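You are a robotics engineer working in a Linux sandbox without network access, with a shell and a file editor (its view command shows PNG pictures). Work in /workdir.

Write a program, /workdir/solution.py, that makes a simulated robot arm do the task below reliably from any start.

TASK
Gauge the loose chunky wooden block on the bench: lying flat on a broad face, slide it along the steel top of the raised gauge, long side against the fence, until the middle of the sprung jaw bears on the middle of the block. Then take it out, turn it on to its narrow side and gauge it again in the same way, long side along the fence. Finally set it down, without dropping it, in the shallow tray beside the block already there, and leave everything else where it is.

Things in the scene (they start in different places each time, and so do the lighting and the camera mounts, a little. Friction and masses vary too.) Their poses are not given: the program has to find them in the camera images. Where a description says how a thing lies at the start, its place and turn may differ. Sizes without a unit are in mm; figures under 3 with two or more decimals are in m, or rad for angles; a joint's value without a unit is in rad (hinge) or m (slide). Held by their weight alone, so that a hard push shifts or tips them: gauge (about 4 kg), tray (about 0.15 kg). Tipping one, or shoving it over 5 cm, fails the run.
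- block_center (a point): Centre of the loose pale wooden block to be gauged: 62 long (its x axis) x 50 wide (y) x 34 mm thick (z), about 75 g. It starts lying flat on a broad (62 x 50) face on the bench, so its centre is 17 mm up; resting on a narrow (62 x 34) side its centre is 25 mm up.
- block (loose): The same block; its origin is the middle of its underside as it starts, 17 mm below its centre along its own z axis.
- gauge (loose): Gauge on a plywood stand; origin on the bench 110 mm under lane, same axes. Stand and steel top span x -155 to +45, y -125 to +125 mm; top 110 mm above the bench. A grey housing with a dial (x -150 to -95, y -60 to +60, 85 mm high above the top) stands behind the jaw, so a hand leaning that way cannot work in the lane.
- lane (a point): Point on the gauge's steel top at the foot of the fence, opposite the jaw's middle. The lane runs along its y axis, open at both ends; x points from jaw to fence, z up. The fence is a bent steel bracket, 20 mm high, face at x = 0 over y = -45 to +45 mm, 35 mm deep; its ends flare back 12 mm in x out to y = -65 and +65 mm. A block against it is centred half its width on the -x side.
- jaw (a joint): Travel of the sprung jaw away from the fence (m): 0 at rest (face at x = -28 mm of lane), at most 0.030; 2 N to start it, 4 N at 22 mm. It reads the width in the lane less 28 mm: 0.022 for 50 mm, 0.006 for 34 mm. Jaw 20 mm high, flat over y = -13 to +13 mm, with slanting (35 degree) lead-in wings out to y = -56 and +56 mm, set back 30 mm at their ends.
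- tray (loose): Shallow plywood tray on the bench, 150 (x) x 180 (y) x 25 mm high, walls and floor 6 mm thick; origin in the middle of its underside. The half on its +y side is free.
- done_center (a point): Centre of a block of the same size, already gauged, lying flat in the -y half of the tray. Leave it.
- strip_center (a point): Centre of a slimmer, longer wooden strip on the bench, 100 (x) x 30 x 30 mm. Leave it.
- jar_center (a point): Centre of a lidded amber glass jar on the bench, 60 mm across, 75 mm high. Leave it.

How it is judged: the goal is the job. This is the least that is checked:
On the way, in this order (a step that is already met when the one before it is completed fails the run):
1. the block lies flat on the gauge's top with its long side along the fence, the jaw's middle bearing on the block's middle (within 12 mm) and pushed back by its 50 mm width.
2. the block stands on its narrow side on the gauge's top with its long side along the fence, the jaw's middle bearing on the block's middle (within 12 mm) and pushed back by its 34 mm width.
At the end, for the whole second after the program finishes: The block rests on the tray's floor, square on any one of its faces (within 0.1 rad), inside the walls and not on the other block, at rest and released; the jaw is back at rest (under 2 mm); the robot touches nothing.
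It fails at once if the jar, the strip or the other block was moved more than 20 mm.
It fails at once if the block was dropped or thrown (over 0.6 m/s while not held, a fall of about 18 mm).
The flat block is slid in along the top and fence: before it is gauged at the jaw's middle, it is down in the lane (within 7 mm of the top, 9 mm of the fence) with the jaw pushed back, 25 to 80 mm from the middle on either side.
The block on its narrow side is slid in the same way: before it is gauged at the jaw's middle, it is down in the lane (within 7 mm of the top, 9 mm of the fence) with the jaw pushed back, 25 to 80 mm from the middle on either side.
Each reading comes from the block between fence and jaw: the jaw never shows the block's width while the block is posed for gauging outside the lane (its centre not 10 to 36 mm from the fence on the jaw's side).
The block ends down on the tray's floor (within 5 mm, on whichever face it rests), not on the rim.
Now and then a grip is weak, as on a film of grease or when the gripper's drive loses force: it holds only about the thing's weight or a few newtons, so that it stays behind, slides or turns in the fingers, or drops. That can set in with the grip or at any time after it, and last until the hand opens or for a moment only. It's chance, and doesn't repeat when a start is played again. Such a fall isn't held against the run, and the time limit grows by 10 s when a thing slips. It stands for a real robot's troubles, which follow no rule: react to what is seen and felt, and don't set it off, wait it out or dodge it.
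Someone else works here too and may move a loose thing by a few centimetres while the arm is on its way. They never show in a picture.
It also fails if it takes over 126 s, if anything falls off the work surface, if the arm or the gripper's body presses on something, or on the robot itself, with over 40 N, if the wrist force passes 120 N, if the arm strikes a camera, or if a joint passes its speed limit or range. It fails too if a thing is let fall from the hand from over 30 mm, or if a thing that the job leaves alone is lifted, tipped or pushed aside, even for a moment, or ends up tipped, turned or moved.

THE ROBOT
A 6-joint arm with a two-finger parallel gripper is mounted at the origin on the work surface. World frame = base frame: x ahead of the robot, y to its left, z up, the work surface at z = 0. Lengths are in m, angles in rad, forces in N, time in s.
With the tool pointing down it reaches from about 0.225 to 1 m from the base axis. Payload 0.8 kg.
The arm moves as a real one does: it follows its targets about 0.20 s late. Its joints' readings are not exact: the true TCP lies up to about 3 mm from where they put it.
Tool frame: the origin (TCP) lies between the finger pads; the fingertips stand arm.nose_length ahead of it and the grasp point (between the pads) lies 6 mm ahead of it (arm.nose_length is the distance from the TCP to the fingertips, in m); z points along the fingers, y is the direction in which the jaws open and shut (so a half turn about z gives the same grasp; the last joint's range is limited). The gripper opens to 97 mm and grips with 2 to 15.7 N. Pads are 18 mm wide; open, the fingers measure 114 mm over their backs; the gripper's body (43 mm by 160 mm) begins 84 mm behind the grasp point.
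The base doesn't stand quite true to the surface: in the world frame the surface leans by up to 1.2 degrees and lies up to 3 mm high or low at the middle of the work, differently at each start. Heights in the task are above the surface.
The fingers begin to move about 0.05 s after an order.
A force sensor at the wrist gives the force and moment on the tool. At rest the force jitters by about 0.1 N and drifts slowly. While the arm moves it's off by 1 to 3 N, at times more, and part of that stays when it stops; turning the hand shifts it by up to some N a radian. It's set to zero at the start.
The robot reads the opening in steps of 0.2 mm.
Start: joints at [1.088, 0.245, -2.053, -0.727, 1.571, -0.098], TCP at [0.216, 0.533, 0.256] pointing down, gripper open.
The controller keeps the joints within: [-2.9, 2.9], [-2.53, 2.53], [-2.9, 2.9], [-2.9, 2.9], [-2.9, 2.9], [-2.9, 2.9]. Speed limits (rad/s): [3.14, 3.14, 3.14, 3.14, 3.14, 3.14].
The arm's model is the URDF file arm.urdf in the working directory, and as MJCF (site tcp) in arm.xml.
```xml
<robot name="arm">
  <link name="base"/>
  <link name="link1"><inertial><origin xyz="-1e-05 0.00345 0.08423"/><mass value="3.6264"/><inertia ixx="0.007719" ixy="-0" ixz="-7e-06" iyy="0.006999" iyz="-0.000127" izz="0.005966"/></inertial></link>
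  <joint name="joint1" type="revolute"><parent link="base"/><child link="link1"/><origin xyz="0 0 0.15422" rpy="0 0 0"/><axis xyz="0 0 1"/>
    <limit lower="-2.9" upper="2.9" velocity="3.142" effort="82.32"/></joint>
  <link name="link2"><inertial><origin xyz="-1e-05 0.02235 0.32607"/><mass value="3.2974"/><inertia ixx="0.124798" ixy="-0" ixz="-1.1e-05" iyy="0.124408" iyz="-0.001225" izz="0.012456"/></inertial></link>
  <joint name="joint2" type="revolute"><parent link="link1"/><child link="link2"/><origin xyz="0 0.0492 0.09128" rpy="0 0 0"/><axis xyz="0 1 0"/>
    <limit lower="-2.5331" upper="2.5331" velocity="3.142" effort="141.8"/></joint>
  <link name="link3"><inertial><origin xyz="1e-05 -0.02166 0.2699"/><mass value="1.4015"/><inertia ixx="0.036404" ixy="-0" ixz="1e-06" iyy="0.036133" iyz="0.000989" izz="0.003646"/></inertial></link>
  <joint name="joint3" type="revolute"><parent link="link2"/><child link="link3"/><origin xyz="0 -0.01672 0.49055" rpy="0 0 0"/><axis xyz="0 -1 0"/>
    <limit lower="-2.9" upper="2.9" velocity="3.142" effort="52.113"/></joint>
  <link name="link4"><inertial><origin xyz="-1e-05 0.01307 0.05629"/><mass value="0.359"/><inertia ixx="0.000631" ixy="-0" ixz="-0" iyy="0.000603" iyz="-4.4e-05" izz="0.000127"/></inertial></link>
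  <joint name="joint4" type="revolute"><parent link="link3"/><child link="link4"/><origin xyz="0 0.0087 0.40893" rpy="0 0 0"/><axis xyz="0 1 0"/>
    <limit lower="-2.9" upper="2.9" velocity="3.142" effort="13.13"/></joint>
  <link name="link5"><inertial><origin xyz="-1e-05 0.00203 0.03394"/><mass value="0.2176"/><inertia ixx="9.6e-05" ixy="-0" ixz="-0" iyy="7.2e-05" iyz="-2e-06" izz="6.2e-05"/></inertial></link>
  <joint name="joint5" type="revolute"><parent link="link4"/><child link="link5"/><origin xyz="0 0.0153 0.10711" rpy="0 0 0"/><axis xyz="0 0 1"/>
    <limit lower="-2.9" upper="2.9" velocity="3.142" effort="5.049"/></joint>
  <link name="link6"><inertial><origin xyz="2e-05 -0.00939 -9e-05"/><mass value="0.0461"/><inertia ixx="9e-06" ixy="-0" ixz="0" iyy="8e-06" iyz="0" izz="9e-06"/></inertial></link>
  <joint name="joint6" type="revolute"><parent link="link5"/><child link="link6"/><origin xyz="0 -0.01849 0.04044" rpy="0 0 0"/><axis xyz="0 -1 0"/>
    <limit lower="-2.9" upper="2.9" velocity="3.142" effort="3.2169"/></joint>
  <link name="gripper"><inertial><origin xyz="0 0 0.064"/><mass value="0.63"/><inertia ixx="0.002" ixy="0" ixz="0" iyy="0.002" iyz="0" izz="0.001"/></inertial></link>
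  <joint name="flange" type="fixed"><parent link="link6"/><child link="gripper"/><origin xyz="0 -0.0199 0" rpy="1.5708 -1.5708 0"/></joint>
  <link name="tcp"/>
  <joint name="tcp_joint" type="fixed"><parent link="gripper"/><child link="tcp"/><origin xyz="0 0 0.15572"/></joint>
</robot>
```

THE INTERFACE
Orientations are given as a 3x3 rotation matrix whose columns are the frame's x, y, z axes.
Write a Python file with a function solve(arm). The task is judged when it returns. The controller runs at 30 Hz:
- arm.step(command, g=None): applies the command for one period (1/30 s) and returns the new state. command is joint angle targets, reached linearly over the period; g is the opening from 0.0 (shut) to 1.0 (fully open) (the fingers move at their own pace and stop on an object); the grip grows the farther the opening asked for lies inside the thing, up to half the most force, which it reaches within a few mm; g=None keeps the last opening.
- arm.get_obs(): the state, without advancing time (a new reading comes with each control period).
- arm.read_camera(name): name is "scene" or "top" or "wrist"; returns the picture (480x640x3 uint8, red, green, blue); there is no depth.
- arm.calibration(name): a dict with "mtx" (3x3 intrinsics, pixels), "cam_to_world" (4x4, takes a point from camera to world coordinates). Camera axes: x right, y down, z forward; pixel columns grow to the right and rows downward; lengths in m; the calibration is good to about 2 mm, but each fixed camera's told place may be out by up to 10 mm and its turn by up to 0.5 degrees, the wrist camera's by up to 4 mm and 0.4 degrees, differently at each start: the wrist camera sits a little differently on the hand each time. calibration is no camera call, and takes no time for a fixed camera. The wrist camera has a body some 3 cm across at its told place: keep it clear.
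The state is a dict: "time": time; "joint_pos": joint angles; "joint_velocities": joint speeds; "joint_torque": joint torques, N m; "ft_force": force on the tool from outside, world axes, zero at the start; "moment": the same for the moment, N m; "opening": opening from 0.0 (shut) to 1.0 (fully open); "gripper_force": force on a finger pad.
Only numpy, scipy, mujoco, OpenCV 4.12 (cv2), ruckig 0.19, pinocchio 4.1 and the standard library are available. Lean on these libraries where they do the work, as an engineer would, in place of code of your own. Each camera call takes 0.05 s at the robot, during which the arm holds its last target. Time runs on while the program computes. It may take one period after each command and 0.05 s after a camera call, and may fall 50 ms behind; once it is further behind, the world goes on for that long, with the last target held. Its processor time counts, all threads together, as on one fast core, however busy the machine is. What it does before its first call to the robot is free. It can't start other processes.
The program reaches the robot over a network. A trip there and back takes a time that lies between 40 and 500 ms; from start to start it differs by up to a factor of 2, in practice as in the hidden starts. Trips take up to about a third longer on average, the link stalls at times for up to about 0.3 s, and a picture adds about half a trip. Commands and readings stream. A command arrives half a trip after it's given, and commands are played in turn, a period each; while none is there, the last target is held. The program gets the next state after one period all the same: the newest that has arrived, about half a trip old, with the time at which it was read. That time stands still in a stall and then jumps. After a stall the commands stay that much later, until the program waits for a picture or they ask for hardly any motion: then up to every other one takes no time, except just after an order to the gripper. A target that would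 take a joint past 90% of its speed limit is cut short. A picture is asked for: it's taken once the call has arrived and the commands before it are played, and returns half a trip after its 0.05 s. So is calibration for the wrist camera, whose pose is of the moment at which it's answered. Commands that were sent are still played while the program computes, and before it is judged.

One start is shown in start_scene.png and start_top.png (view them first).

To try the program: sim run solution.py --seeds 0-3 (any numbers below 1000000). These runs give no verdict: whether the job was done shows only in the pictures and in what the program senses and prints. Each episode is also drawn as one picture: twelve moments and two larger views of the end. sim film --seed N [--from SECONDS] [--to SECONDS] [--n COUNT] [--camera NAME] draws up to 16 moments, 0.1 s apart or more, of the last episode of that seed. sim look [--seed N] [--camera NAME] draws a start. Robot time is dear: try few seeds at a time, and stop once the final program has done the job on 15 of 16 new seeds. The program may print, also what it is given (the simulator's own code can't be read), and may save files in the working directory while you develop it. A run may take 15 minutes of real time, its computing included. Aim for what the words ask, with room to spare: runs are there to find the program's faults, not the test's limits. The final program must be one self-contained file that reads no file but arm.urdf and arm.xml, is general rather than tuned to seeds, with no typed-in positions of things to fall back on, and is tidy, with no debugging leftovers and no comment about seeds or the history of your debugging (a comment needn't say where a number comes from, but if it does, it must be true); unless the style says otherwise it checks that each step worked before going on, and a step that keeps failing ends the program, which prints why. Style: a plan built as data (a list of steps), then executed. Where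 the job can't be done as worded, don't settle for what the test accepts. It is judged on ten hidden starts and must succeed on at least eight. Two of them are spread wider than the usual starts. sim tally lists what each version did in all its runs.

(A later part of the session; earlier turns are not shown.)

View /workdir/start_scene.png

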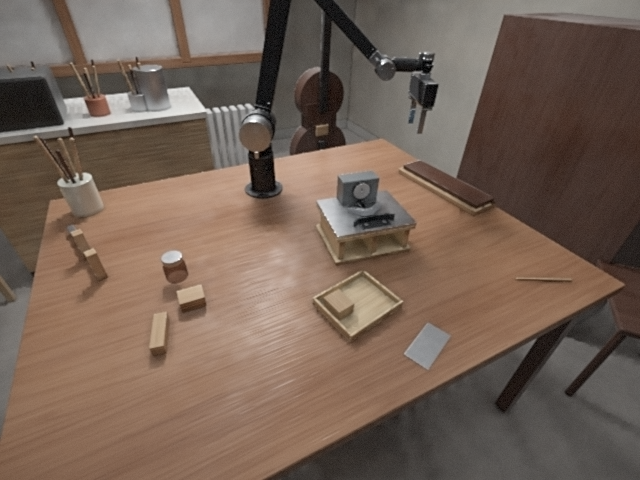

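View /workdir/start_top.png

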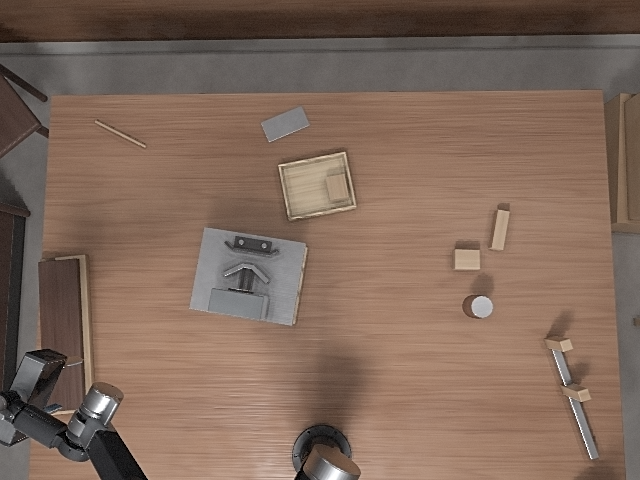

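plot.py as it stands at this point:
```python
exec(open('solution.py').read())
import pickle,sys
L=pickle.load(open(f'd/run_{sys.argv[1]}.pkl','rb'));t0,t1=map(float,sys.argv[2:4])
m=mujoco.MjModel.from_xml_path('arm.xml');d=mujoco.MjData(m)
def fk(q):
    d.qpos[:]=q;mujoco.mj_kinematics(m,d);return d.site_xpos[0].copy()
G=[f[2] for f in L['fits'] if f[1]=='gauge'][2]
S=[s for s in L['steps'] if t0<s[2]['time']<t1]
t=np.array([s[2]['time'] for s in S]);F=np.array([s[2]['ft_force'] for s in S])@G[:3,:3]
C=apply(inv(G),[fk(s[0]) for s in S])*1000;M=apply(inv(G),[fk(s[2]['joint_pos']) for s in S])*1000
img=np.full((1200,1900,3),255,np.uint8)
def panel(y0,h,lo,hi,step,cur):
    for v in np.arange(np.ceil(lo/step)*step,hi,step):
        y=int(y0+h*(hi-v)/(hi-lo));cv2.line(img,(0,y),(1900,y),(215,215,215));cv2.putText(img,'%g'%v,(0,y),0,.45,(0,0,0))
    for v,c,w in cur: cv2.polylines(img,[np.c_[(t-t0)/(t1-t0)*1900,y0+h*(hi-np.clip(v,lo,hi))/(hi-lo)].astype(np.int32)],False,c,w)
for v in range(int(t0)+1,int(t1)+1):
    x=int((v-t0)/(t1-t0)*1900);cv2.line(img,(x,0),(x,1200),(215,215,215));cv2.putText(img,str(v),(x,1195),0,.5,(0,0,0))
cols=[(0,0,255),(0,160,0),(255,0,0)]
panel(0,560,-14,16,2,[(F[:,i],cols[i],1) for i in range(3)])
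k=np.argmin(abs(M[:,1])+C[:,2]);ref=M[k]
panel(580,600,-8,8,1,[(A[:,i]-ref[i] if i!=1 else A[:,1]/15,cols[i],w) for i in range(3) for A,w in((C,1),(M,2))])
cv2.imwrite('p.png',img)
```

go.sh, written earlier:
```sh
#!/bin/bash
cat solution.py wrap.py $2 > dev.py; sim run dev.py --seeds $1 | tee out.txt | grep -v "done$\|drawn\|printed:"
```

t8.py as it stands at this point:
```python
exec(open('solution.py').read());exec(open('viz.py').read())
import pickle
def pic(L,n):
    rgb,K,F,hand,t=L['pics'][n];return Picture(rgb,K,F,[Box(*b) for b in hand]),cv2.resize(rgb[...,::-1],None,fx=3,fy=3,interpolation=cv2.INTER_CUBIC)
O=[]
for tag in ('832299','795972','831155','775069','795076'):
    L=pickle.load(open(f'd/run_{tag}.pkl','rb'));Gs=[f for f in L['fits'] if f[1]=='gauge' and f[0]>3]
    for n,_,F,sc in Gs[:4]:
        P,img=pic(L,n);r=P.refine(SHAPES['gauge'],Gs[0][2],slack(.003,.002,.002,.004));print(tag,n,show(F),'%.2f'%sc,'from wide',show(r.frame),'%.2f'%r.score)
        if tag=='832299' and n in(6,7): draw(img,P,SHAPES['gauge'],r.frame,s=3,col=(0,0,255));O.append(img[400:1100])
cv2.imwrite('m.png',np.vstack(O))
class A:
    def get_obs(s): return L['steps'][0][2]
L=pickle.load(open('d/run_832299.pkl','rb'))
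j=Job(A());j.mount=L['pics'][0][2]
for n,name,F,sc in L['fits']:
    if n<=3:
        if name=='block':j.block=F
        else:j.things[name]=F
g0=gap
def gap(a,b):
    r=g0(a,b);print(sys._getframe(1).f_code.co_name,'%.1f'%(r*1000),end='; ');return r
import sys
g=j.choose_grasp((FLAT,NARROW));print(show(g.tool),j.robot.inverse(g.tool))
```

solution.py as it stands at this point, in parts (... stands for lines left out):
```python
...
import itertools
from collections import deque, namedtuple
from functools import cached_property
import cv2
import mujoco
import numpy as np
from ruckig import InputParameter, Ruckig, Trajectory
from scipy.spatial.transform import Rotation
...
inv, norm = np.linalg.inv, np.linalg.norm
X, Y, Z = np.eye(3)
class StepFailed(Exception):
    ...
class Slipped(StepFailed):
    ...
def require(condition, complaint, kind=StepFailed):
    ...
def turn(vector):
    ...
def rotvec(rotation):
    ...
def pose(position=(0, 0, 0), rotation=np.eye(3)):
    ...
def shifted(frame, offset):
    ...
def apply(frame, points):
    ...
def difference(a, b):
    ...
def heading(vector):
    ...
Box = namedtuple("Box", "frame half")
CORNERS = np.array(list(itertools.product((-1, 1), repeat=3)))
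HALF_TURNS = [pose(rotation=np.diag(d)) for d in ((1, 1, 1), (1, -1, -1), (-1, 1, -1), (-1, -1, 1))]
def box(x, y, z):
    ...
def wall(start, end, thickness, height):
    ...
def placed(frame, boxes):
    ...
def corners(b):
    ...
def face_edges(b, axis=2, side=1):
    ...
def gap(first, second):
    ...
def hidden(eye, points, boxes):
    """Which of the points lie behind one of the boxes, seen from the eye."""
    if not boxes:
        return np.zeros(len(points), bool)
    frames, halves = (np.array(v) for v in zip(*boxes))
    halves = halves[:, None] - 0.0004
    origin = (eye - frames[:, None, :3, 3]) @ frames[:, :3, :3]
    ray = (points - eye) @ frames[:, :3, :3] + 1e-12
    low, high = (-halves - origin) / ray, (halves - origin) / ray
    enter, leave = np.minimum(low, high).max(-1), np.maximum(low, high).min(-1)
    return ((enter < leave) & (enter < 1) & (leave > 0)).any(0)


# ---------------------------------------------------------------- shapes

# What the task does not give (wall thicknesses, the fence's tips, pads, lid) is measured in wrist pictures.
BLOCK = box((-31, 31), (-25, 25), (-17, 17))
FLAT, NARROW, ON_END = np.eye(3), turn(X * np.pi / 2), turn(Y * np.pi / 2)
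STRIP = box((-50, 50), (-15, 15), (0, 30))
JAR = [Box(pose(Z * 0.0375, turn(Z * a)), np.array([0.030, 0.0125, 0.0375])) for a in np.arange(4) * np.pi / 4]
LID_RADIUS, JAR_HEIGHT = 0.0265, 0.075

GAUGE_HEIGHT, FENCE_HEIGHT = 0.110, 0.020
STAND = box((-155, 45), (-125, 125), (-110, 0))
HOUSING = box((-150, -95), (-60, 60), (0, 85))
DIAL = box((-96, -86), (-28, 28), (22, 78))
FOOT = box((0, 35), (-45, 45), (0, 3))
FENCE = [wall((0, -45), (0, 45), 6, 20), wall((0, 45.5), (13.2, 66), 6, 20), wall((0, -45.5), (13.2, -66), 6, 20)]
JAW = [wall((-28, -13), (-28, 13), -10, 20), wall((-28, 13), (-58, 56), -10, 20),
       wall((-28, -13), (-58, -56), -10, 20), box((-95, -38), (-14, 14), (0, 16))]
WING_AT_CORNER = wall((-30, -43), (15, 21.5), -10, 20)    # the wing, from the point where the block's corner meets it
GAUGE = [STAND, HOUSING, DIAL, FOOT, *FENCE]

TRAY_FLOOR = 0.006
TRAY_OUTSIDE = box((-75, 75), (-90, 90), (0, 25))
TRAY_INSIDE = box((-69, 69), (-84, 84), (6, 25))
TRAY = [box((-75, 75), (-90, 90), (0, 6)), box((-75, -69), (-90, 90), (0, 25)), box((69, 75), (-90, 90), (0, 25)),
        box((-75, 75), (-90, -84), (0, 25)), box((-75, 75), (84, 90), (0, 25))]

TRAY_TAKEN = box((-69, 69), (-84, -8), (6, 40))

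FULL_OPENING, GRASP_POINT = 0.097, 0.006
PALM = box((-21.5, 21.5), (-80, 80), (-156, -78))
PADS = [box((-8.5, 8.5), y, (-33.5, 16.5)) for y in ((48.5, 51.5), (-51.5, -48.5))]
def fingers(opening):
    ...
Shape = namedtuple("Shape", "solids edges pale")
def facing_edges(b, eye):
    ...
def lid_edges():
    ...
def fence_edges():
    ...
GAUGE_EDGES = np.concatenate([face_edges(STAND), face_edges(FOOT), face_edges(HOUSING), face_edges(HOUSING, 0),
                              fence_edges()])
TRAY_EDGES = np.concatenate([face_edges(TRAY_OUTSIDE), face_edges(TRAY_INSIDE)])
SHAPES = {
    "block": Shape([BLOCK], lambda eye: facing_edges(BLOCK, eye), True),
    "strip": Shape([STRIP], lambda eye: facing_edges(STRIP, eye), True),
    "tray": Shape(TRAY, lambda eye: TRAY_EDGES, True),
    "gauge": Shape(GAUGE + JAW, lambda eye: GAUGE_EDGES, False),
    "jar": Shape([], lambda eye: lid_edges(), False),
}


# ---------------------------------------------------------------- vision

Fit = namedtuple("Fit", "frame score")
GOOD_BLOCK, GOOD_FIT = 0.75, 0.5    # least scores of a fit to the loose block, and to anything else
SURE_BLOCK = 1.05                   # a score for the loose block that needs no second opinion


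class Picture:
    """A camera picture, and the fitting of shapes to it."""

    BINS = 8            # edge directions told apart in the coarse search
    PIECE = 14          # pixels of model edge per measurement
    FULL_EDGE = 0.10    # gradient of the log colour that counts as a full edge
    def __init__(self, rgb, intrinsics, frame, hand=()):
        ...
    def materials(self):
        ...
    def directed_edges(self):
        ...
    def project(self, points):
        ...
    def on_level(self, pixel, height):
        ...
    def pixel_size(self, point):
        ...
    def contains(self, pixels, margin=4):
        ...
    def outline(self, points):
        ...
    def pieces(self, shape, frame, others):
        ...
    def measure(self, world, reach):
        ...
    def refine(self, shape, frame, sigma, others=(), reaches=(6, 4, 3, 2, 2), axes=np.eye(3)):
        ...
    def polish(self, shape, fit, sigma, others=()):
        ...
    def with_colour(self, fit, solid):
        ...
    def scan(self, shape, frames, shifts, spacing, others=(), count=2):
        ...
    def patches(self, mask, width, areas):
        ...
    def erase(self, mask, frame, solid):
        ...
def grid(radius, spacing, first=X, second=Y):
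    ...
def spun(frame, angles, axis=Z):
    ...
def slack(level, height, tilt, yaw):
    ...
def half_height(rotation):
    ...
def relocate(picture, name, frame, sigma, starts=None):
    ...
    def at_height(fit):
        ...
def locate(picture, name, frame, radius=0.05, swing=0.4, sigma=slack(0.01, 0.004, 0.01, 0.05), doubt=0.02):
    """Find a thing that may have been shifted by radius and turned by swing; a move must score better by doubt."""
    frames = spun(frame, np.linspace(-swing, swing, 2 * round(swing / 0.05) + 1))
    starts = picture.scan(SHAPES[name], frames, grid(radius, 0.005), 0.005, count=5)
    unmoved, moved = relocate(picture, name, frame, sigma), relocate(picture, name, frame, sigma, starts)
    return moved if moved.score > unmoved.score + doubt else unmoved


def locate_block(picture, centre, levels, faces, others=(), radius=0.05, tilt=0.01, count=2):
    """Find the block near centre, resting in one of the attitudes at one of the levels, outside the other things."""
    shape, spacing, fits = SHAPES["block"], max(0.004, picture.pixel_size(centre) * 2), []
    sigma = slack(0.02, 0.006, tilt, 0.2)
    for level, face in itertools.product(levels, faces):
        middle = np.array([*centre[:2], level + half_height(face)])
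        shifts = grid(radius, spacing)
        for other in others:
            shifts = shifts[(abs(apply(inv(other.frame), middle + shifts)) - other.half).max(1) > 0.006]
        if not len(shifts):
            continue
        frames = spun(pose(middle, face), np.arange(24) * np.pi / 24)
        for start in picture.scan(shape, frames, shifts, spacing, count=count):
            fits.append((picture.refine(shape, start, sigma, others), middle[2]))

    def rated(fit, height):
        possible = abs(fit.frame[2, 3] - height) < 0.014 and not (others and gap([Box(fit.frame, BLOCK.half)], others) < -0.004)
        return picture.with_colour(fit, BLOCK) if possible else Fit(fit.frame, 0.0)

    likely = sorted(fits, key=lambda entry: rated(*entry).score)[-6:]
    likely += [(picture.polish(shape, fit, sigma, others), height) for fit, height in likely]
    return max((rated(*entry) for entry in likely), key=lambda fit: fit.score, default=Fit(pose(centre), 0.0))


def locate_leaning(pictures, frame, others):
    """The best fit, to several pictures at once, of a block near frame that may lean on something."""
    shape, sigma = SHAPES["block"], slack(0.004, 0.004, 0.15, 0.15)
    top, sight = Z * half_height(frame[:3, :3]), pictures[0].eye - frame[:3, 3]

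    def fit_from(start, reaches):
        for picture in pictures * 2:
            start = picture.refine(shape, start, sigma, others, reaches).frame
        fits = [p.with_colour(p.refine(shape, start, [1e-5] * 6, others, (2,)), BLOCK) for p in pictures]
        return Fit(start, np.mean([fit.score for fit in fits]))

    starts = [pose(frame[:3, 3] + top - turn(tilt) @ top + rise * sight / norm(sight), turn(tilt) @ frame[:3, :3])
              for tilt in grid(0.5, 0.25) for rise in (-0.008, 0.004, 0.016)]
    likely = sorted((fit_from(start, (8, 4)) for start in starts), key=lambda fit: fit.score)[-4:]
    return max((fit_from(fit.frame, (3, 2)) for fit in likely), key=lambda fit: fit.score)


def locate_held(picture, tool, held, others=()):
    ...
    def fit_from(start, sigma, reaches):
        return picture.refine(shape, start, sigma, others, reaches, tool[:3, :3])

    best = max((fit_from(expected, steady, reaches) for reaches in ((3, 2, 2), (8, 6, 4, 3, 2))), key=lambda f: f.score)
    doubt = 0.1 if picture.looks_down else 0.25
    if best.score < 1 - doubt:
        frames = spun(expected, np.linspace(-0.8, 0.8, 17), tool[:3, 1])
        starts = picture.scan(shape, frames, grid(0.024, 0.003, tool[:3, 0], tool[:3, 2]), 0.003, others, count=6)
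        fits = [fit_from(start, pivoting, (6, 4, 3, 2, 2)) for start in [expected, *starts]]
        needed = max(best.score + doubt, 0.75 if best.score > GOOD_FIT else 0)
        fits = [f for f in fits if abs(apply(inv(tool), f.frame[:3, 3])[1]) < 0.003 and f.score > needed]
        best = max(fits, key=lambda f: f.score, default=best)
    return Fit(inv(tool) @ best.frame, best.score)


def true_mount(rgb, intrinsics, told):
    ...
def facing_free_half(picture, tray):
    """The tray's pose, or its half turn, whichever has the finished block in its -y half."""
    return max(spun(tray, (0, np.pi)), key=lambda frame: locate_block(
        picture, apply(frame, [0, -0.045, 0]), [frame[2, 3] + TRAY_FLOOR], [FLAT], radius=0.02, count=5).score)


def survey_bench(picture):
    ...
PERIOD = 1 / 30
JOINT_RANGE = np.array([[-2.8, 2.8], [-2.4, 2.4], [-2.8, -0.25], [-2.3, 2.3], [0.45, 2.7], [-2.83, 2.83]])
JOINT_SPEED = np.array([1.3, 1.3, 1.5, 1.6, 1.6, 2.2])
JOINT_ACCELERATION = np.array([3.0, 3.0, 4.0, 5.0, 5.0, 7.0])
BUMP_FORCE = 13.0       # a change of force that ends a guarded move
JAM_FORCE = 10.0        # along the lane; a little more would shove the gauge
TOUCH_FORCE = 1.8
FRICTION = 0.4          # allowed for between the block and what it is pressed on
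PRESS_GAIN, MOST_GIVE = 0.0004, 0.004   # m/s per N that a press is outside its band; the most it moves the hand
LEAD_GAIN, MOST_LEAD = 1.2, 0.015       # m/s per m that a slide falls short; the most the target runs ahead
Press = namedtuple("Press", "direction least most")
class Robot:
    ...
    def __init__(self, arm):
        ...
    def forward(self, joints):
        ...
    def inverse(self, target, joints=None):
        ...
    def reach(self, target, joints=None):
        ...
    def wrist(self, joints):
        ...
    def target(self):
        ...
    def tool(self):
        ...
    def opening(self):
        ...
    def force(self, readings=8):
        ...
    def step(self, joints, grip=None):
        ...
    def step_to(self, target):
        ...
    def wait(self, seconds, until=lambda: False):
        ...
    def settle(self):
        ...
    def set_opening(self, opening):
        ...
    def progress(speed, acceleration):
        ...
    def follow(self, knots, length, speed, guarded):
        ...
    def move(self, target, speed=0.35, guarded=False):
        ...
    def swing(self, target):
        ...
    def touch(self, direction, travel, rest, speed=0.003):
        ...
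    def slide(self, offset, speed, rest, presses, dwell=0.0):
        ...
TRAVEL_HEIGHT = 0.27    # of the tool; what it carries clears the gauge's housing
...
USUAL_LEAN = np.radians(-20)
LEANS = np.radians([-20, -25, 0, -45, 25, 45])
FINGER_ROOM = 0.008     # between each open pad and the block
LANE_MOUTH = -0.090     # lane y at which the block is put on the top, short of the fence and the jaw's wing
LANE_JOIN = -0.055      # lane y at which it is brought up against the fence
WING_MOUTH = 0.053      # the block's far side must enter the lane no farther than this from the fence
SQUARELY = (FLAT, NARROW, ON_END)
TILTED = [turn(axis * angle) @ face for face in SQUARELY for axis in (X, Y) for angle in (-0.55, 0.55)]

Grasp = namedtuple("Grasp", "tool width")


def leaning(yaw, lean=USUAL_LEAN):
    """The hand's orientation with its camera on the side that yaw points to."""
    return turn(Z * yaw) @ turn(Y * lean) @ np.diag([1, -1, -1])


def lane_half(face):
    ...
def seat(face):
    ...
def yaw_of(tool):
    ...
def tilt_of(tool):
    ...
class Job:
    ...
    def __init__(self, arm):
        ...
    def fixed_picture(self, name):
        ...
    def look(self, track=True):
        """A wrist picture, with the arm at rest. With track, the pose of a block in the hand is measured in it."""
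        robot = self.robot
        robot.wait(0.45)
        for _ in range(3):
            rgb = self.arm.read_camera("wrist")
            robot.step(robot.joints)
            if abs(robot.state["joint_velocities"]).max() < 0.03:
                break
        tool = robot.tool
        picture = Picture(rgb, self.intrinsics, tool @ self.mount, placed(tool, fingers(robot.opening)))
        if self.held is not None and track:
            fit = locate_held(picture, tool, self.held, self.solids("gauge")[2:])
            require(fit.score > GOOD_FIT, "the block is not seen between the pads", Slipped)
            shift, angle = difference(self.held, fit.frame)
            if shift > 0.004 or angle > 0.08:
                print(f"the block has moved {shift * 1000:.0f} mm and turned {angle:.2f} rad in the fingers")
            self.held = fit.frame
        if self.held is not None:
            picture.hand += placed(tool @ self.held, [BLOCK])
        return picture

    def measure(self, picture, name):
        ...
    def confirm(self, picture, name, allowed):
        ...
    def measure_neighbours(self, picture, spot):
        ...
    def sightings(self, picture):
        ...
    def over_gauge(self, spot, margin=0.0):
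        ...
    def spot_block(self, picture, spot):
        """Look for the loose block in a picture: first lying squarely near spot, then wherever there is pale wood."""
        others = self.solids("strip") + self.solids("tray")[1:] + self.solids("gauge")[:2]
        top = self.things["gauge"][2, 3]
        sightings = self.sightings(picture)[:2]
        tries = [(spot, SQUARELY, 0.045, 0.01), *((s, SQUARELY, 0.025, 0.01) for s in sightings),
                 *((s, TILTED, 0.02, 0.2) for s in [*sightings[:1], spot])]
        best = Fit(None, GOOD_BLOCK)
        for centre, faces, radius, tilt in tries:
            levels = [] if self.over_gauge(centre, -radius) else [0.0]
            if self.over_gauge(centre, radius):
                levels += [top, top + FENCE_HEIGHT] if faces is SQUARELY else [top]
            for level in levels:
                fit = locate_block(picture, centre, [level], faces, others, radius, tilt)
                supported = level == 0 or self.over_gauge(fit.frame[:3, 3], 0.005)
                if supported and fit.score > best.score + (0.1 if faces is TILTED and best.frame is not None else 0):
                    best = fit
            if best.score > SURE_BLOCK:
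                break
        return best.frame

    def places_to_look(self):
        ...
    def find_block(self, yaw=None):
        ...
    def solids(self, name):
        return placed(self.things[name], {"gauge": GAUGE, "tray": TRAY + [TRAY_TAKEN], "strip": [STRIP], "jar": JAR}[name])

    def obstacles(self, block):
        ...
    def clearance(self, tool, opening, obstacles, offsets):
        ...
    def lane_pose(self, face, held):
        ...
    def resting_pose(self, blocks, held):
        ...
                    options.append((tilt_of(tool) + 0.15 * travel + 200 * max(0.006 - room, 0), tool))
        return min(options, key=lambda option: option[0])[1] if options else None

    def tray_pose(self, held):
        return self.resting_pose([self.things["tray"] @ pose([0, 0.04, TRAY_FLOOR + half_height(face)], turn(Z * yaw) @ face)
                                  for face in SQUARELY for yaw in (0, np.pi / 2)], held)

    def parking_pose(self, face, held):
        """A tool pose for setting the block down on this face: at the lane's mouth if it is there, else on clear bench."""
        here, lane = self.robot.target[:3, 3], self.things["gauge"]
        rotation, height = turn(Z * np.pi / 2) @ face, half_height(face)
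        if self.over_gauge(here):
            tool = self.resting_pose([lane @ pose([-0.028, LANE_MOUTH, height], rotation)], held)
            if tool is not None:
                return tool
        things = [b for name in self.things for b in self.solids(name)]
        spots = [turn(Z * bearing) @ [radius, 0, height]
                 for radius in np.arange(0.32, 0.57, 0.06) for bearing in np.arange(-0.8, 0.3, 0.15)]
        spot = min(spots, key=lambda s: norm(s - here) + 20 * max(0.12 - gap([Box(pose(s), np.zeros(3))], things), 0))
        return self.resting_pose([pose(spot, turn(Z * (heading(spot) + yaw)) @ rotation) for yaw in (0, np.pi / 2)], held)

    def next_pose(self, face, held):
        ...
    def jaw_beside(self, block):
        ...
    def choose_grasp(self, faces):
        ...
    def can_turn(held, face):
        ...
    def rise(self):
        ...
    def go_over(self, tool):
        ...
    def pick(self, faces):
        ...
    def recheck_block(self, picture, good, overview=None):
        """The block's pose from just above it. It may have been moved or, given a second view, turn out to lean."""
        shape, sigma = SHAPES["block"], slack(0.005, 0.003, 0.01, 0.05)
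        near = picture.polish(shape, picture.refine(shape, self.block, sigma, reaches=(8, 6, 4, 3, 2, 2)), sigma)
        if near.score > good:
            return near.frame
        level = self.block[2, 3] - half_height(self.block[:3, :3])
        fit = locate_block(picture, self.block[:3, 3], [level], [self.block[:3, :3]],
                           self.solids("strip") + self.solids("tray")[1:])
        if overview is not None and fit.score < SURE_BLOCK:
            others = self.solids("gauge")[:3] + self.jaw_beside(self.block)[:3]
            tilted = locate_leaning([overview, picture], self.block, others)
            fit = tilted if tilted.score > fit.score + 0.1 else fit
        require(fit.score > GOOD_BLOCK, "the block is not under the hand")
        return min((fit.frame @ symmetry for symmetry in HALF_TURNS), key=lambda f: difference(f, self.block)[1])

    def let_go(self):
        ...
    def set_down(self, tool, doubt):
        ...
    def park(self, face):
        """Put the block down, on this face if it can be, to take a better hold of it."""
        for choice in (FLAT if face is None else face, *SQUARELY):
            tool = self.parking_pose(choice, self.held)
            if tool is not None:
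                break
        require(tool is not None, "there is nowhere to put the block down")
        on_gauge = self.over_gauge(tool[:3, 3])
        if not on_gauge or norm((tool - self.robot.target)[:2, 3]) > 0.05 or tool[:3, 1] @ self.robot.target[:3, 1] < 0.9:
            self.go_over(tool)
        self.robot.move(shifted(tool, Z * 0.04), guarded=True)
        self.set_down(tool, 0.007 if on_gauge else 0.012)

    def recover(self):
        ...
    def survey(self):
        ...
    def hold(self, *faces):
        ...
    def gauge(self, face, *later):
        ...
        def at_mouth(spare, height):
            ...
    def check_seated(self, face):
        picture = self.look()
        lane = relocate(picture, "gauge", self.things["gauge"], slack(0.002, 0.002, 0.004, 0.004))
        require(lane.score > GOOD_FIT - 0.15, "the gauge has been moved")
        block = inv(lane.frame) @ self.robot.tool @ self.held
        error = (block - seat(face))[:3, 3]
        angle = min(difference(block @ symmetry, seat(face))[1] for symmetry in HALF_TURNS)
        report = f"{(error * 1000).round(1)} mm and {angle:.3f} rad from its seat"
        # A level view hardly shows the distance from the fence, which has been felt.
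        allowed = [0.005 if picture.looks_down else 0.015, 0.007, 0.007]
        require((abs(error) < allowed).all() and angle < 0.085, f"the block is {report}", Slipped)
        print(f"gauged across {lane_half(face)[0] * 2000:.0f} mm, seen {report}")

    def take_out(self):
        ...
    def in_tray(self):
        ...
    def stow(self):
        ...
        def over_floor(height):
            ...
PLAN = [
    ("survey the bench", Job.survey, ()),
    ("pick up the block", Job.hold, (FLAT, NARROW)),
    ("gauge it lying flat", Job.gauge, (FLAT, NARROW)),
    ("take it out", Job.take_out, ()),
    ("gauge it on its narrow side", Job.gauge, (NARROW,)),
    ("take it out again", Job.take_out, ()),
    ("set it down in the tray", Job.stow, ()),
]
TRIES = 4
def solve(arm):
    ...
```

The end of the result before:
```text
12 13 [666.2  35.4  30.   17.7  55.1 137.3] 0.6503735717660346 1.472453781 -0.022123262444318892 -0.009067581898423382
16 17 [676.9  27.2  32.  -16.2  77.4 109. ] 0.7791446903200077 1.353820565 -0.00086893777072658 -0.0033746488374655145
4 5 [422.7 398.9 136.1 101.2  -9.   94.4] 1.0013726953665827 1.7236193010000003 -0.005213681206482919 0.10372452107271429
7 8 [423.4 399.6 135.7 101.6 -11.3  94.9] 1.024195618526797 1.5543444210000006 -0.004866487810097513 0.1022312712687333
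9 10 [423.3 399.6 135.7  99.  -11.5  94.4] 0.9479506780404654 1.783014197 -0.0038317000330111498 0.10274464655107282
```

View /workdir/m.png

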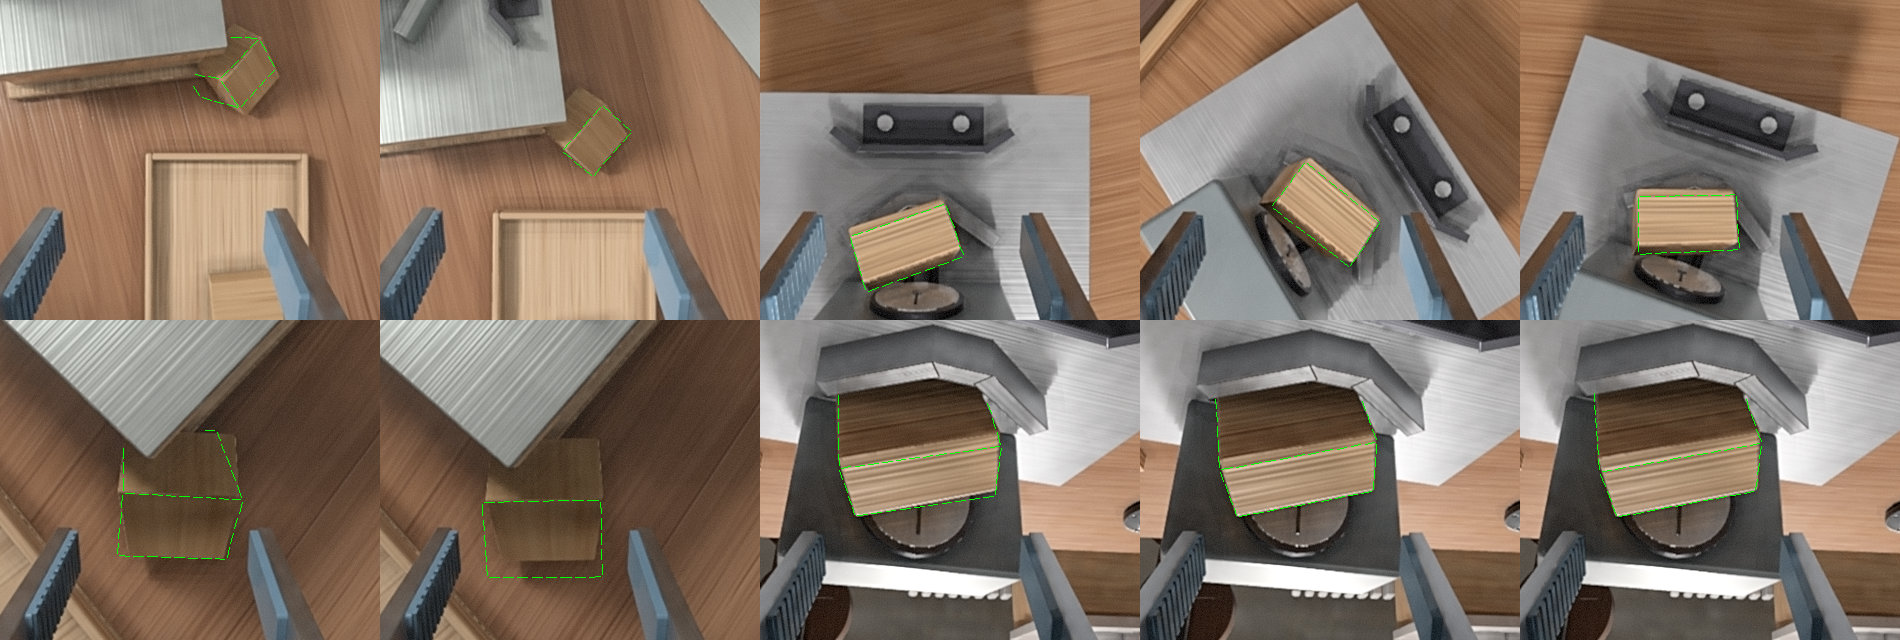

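```bash
cd /workdir && python plot.py 741276 17 31
```

View /workdir/p.png

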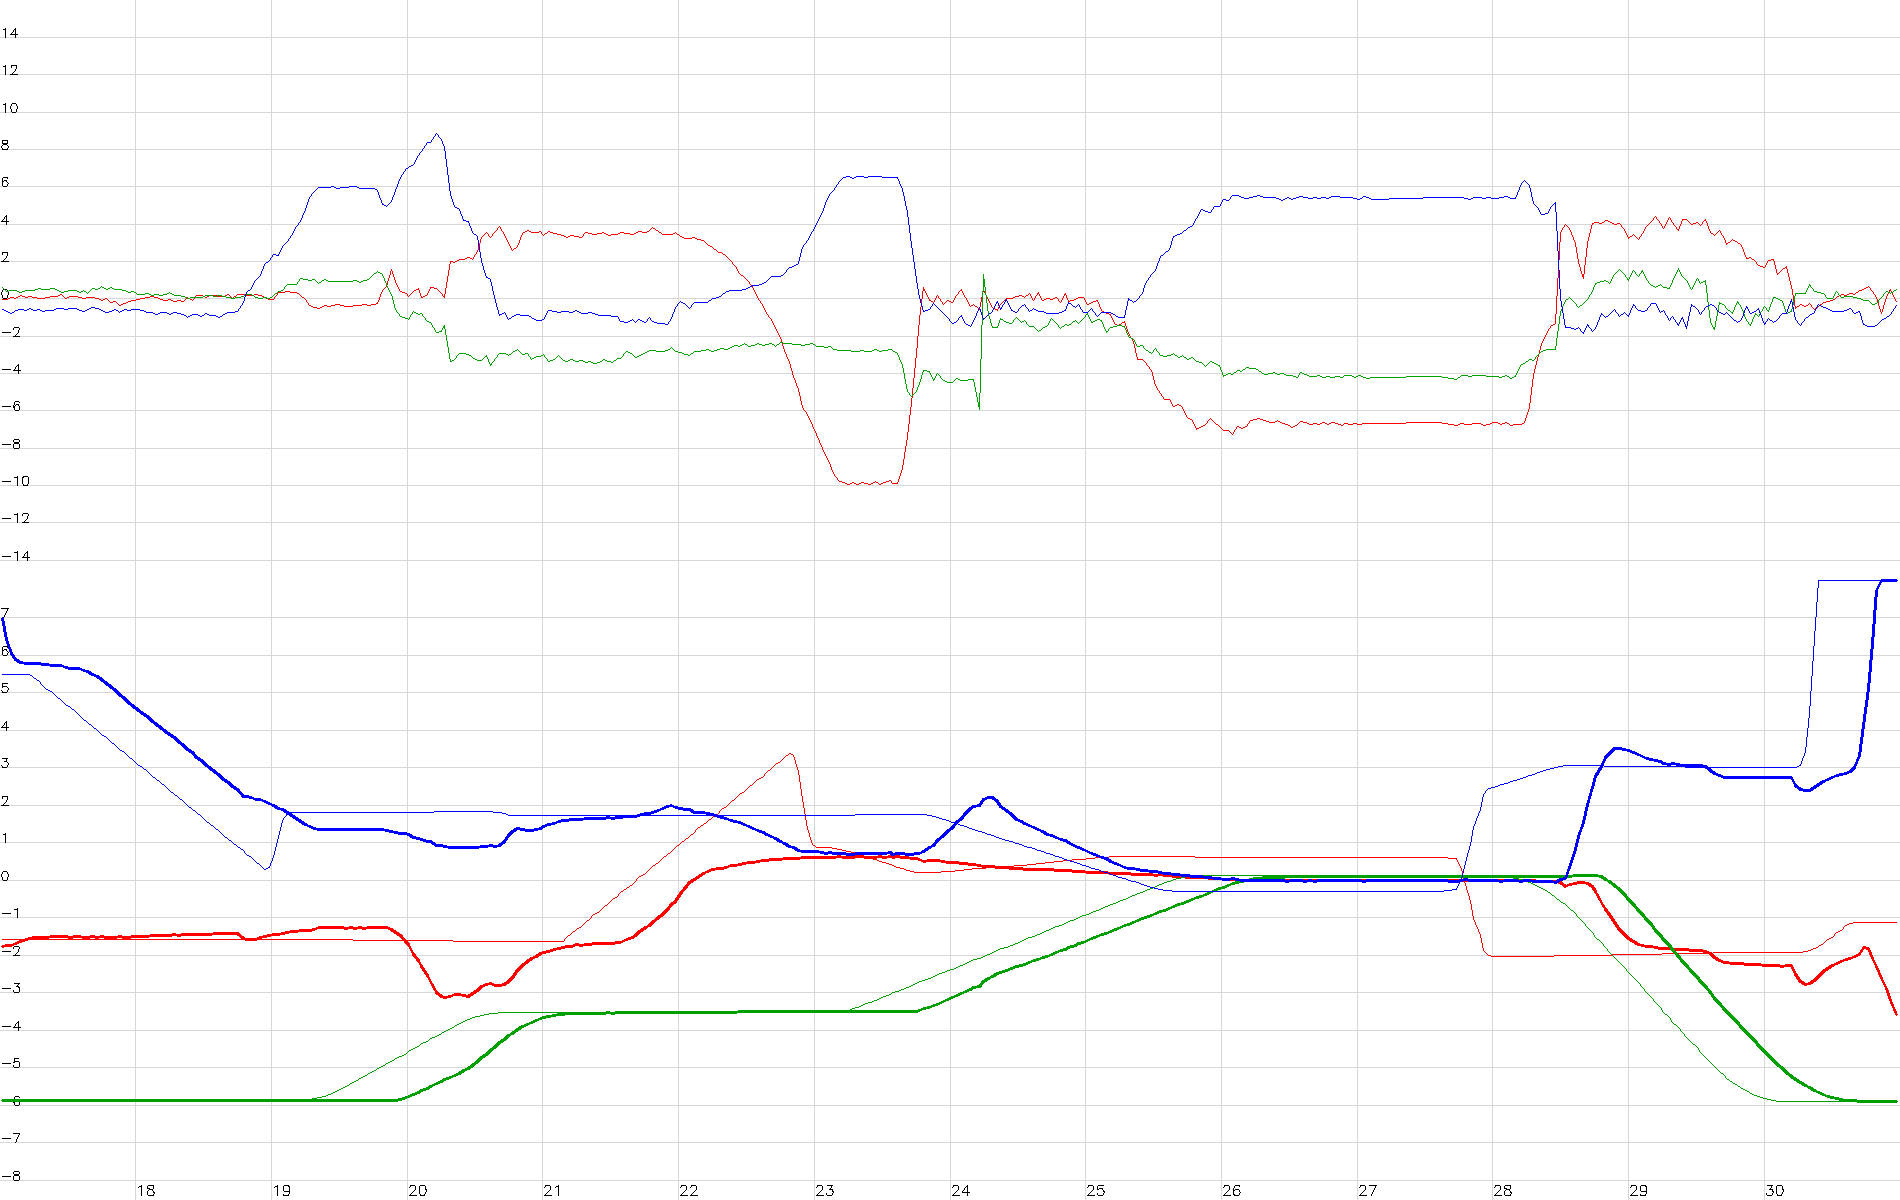

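```bash
cd /workdir && cat > t8.py <<'EOF'
exec(open('solution.py').read())
import pickle
np.set_printoptions(precision=2,suppress=True,linewidth=220)
ang=np.arange(-8,9,2);print(ang)
for tag,ks in (('741276',(4,5,6,7,10)),('052559',(11,13,14,17)),('337228',(4,6,7,10)),('222983',(4,6,7,10))):
  L=pickle.load(open(f'd/run_{tag}.pkl','rb'))
  H0=None
  for k in ks:
    rgb,K,F,h,t=L['pics'][k];P=Picture(rgb,K,F,[Box(*x) for x in h[:2]])
    tool=h[0][0].copy();tool[:3,3]=(h[0][0][:3,3]+h[1][0][:3,3])/2+tool[:3,2]*.0305
    B=[f[2] for f in L['fits'] if f[1]=='block' and f[0]==k][0]
    if H0 is None:H0=inv(tool)@B
    E=tool@H0;E[:3,3]=B[:3,3]
    sc=[];rs=[]
    for a in ang:
        f=P.refine(SHAPES['block'],spun(E,[np.radians(a)],tool[:3,1])[0],[.004,.002,.004,.003,1e-4,.003],(),(4,3,2,2),tool[:3,:3]);sc.append(f.score)
    fr=[np.degrees(rotvec(P.refine(SHAPES['block'],spun(E,[np.radians(a)],tool[:3,1])[0],[.004,.002,.004,.003,.2,.003],(),(4,3,2,2),tool[:3,:3]).frame[:3,:3]@E[:3,:3].T)@tool[:3,1]) for a in (-4,0,4)]
    print(tag,k,np.array(sc),'free',np.array(fr),'logged %.1f'%np.degrees(rotvec(B[:3,:3]@E[:3,:3].T)@tool[:3,1]))
L=pickle.load(open('d/run_741276.pkl','rb'))
cv2.imwrite('m.png',np.hstack([cv2.resize(L['pics'][k][0][250:430,185:400,::-1],None,fx=3,fy=3) for k in (5,6,7)]))
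EOF
python t8.py
```

View /workdir/m.png

```text
[-8 -6 -4 -2  0  2  4  6  8]
741276 4 [0.77 0.79 0.84 0.93 0.9  0.87 0.76 0.64 0.62] free [-1.09 -1.05 -0.9 ] logged -0.0
741276 5 [0.68 0.75 0.77 0.88 0.92 0.89 0.81 0.6  0.56] free [0.15 0.19 0.28] logged 0.0
741276 6 [0.88 0.88 0.93 0.88 0.77 0.66 0.69 0.65 0.6 ] free [-4.16 -4.1  -4.05] logged -4.3
741276 7 [0.78 0.79 0.84 0.89 0.92 0.89 0.8  0.6  0.55] free [-0.71 -0.62 -0.59] logged -4.3
741276 10 [0.86 0.86 0.87 0.86 0.72 0.68 0.51 0.58 0.54] free [-4.98 -4.88 -4.92] logged -4.3
052559 11 [0.78 0.8  0.85 0.89 0.89 0.81 0.73 0.68 0.7 ] free [-1.61 -1.54 -1.99] logged 0.0
052559 13 [0.66 0.75 0.77 0.84 0.82 0.72 0.72 0.67 0.59] free [-1.22 -0.83  0.28] logged -0.0
052559 14 [0.68 0.7  0.79 0.83 0.87 0.86 0.74 0.8  0.7 ] free [0.25 0.22 0.38] logged 0.0
052559 17 [0.57 0.61 0.74 0.71 0.6  0.76 0.78 0.73 0.64] free [-5.29 -5.85  3.7 ] logged 3.3
337228 4 [0.5  0.87 0.94 0.95 0.92 0.82 0.77 0.59 0.56] free [-2.1  -2.05 -2.01] logged 0.0
337228 6 [0.79 0.8  0.86 0.93 0.92 0.81 0.71 0.6  0.57] free [-1.15 -1.19 -1.15] logged -0.0
337228 7 [0.74 0.74 0.77 0.86 0.9  0.87 0.82 0.66 0.52] free [0.16 0.22 0.26] logged -0.0
337228 10 [0.68 0.69 0.72 0.66 0.65 0.64 0.61 0.57 0.48] free [-4.27 -3.4  -1.7 ] logged -1.0
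222983 4 [0.43 0.81 0.83 0.92 0.94 0.87 0.69 0.62 0.57] free [-1.03 -1.02 -0.91] logged -0.0
222983 6 [0.74 0.79 0.88 0.92 0.88 0.82 0.65 0.58 0.56] free [-1.49 -1.45 -1.41] logged -0.0
222983 7 [0.55 0.75 0.84 0.89 0.9  0.9  0.76 0.53 0.5 ] free [0.82 0.32 0.43] logged -0.0
222983 10 [0.67 0.71 0.73 0.77 0.8  0.8  0.77 0.69 0.53] free [0.58 0.6  0.8 ] logged 0.0
```

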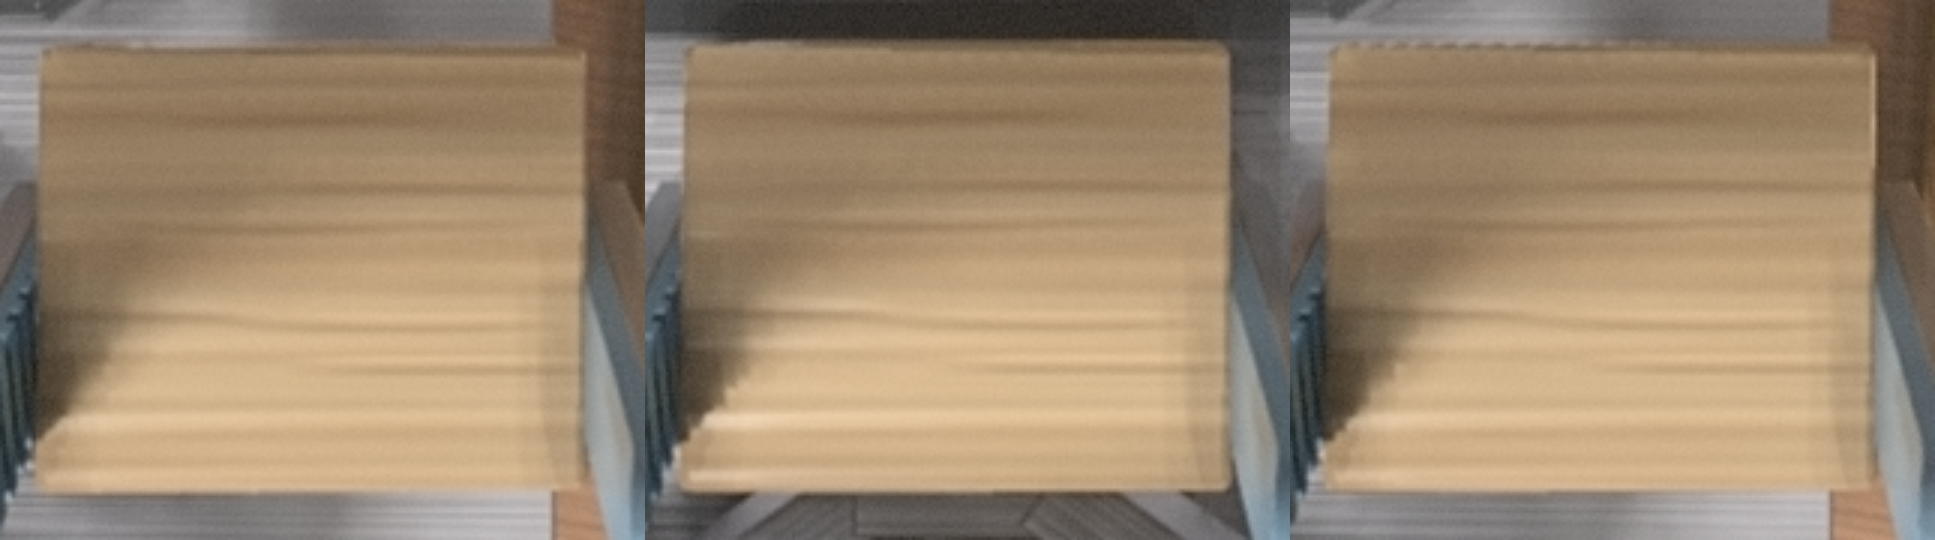

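```bash
cd /workdir && cat > e.py <<'EOF'
exec(open('ed.py').read())
rep('''        best = max(fits, key=lambda f: f.score, default=best)
''','''        best = max(fits, key=lambda f: f.score, default=best)
        if difference(best.frame, expected)[1] < LEAST_TURN:
            best = Fit(fit_from(pose(best.frame[:3, 3], expected[:3, :3]), steady, (3, 2, 2)).frame, best.score)
''')
rep('''needs no second opinion
''','''needs no second opinion
LEAST_TURN = 0.11                   # a smaller turn of the block in the fingers cannot be told from noise
''')
rep("best = Fit(None, GOOD_BLOCK)","best = Fit(None, GOOD_BLOCK + 0.05)     # a corner of the tray can pass for a poor fit")
rep("if shift > 0.004 or angle > 0.08:","if shift > 0.004 or angle > LEAST_TURN:")
rep("allowed = [0.005 if picture.looks_down else 0.015, 0.007, 0.007]","allowed = [0.005 if picture.looks_down else 0.015, 0.008, 0.007]")
rep('''box((-75, 75), (84, 90), (0, 25))]

TRAY_TAKEN = box((-69, 69), (-84, -8), (6, 40))''','''box((-75, 75), (84, 90), (0, 25))]
TRAY_TAKEN = box((-69, 69), (-84, -8), (6, 40))     # the half that holds the finished block''')
rep('''WING_AT_CORNER = wall((-30, -43), (15, 21.5), -10, 20)    # the wing, from the point where the block's corner meets it''',
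'''WING_AT_CORNER = wall((-30, -43), (15, 21.5), -10, 20)    # the jaw's wing, from where the block's corner meets it''')
# locate_block takes one level
cut("def locate_block(","def locate_leaning",'''def locate_block(picture, centre, level, faces, others=(), radius=0.05, tilt=0.01, count=2):
    """Find the block near centre, resting at this level in one of the attitudes, outside the other things."""
    shape, spacing, fits = SHAPES["block"], max(0.004, picture.pixel_size(centre) * 2), []
    sigma = slack(0.02, 0.006, tilt, 0.2)
    for face in faces:
        middle = np.array([*centre[:2], level + half_height(face)])
        shifts = grid(radius, spacing)
        for other in others:
            shifts = shifts[(abs(apply(inv(other.frame), middle + shifts)) - other.half).max(1) > 0.006]
        if not len(shifts):
            continue
        frames = spun(pose(middle, face), np.arange(24) * np.pi / 24)
        for start in picture.scan(shape, frames, shifts, spacing, count=count):
            fits.append((picture.refine(shape, start, sigma, others), middle[2]))

    def rated(fit, height):
        overlaps = others and gap([Box(fit.frame, BLOCK.half)], others) < -0.004
        if overlaps or abs(fit.frame[2, 3] - height) > 0.014:
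            return Fit(fit.frame, 0.0)
        return picture.with_colour(fit, BLOCK)

    likely = sorted(fits, key=lambda entry: rated(*entry).score)[-6:]
    likely += [(picture.polish(shape, fit, sigma, others), height) for fit, height in likely]
    return max((rated(*entry) for entry in likely), key=lambda fit: fit.score, default=Fit(pose(centre), 0.0))


''')
rep("[frame[2, 3] + TRAY_FLOOR], [FLAT]","frame[2, 3] + TRAY_FLOOR, [FLAT]")
rep("centre, [level], faces","centre, level, faces")
rep("self.block[:3, 3], [level], [self","self.block[:3, 3], level, [self")
rep('''        return placed(self.things[name], {"gauge": GAUGE, "tray": TRAY + [TRAY_TAKEN], "strip": [STRIP], "jar": JAR}[name])''','''        return placed(self.things[name], OBSTACLES[name])''')
rep('''
Grasp = namedtuple''','''OBSTACLES = {"gauge": GAUGE, "tray": TRAY + [TRAY_TAKEN], "strip": [STRIP], "jar": JAR}

Grasp = namedtuple''')
cut('''        return self.resting_pose([self.things["tray"] @''','''    def parking_pose''','''        blocks = [pose([0, 0.04, TRAY_FLOOR + half_height(face)], turn(Z * yaw) @ face)
                  for face in SQUARELY for yaw in (0, np.pi / 2)]
        return self.resting_pose([self.things["tray"] @ block for block in blocks], held)

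''')
rep("on this face: at the lane's mouth if it is there, else on clear bench.","on this face: at the lane's mouth, or else on clear bench.")
rep('''        return self.resting_pose([pose(spot, turn(Z * (heading(spot) + yaw)) @ rotation) for yaw in (0, np.pi / 2)], held)''',
'''        return self.resting_pose(spun(pose(spot, rotation), heading(spot) + np.array([0, np.pi / 2])), held)''')
rep('''        on_gauge = self.over_gauge(tool[:3, 3])
        if not on_gauge or norm((tool - self.robot.target)[:2, 3]) > 0.05 or tool[:3, 1] @ self.robot.target[:3, 1] < 0.9:''',
'''        on_gauge, now = self.over_gauge(tool[:3, 3]), self.robot.target
        if not on_gauge or norm((tool - now)[:2, 3]) > 0.05 or tool[:3, 1] @ now[:3, 1] < 0.9:''')
save()
EOF
python e.py; awk 'length>120{print FILENAME": "FNR": "length}' solution.py; python - <<'EOF'
import ast,re
s=open('/workdir/solution.py').read()
t=ast.parse(s)
names=set()
for n in ast.walk(t):
    if isinstance(n,(ast.FunctionDef,ast.ClassDef)):names.add(n.name)
    if isinstance(n,ast.Name) and isinstance(n.ctx,ast.Store):names.add(n.id)
    if isinstance(n,ast.alias):names.add(n.asname or n.name)
print([n for n in names if len(re.findall(r'\b'+n+r'\b',s))<2])
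EOF
grep -n "except\|Slipped" solution.py; python t7.py | tail -6; ./go.sh 16-19
```

```text
[]
11:Poses are 4x4 matrices. Lengths are in metres, except in the shape helpers, which take mm.
32:class Slipped(StepFailed):
626:            raise Slipped("the block has left the fingers")
801:            require(fit.score > GOOD_FIT, "the block is not seen between the pads", Slipped)
1157:            require(tool is not None, "the block has shifted too far in the fingers", Slipped)
1174:        require(robot.touch(-up, doubt + 0.006, rest), "the block gives way instead of pressing on the top", Slipped)
1177:        require(robot.touch(to_fence, spare + 0.006, rest), "the block does not press on the fence", Slipped)
1179:        require((press > -1).all(), "the block does not stay against the fence and the top", Slipped)
1192:        require((abs(error) < allowed).all() and angle < 0.085, f"the block is {report}", Slipped)
1223:            require(tool is not None, "the block has shifted too far in the fingers", Slipped)
1261:            except StepFailed as failure:
11 [681.   26.5   7.9  -0.1   0.   33.4] 1.5918684460000003 [[681.8  32.7  25. ]]
12 [ 677.3   16.5   19.2   87.6   90.  -146.1] 1.6393009949999993 [[ 684.2   30.2   25. ]
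 [ 384.8 -164.1   25. ]]
14 [681.   35.4  18.6 133.   90.  165.4] 2.922814668000001 [[678.4  31.1  25. ]]
16 [ 679.7   21.9   24.8   61.    90.  -175.3] 1.842510561000001 [[ 681.4   32.2   25. ]
 [ 426.2 -118.4   25. ]]
seed 16: ran (72.92 s, 1.48 s of it while the program computed)
  peaks (forces smoothed over 0.04 s; joint_speed as a share of its limit): {'wrist_N': 18.32, 'joint_speed': 0.66}; upsets: ['block was moved 20 mm at 3.8 s']
    log 504398
    gauged across 50 mm, seen [ 0.  -0.4 -0. ] mm and 0.002 rad from its seat
    gauged across 34 mm, seen [-0.5 -0.2  0.1] mm and 0.012 rad from its seat
seed 17: ran (68.75 s, 1.53 s of it while the program computed)
  peaks (forces smoothed over 0.04 s; joint_speed as a share of its limit): {'wrist_N': 16.12, 'joint_speed': 0.66}
    log 459391
    gauged across 50 mm, seen [-0.2 -1.3 -0.2] mm and 0.009 rad from its seat
    gauged across 34 mm, seen [ 2.  -1.3  0.3] mm and 0.021 rad from its seat
seed 18: ran (70.48 s, 1.71 s of it while the program computed)
  peaks (forces smoothed over 0.04 s; joint_speed as a share of its limit): {'wrist_N': 17.23, 'joint_speed': 0.66}; upsets: ['block was moved 35 mm at 6.0 s']
    log 512388
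    gauged across 50 mm, seen [ 0.2  1.4 -0.2] mm and 0.005 rad from its seat
    gauged across 34 mm, seen [-1.3  0.3  1.3] mm and 0.018 rad from its seat
seed 19: ran (109.7 s, 4.52 s of it while the program computed)
  peaks (forces smoothed over 0.04 s; joint_speed as a share of its limit): {'wrist_N': 19.42, 'joint_speed': 0.63}
    log 447487
     10.3 s  gauge it lying flat: the block has left the fingers
     33.6 s  gauge it lying flat: the block does not press on the fence
    gauged across 50 mm, seen [ 0.6 -1.1  0.8] mm and 0.008 rad from its seat
    this hold will not do; putting the block down to take another
    gauged across 34 mm, seen [-0.3 -0.7 -0.7] mm and 0.010 rad from its seat
4 run
```

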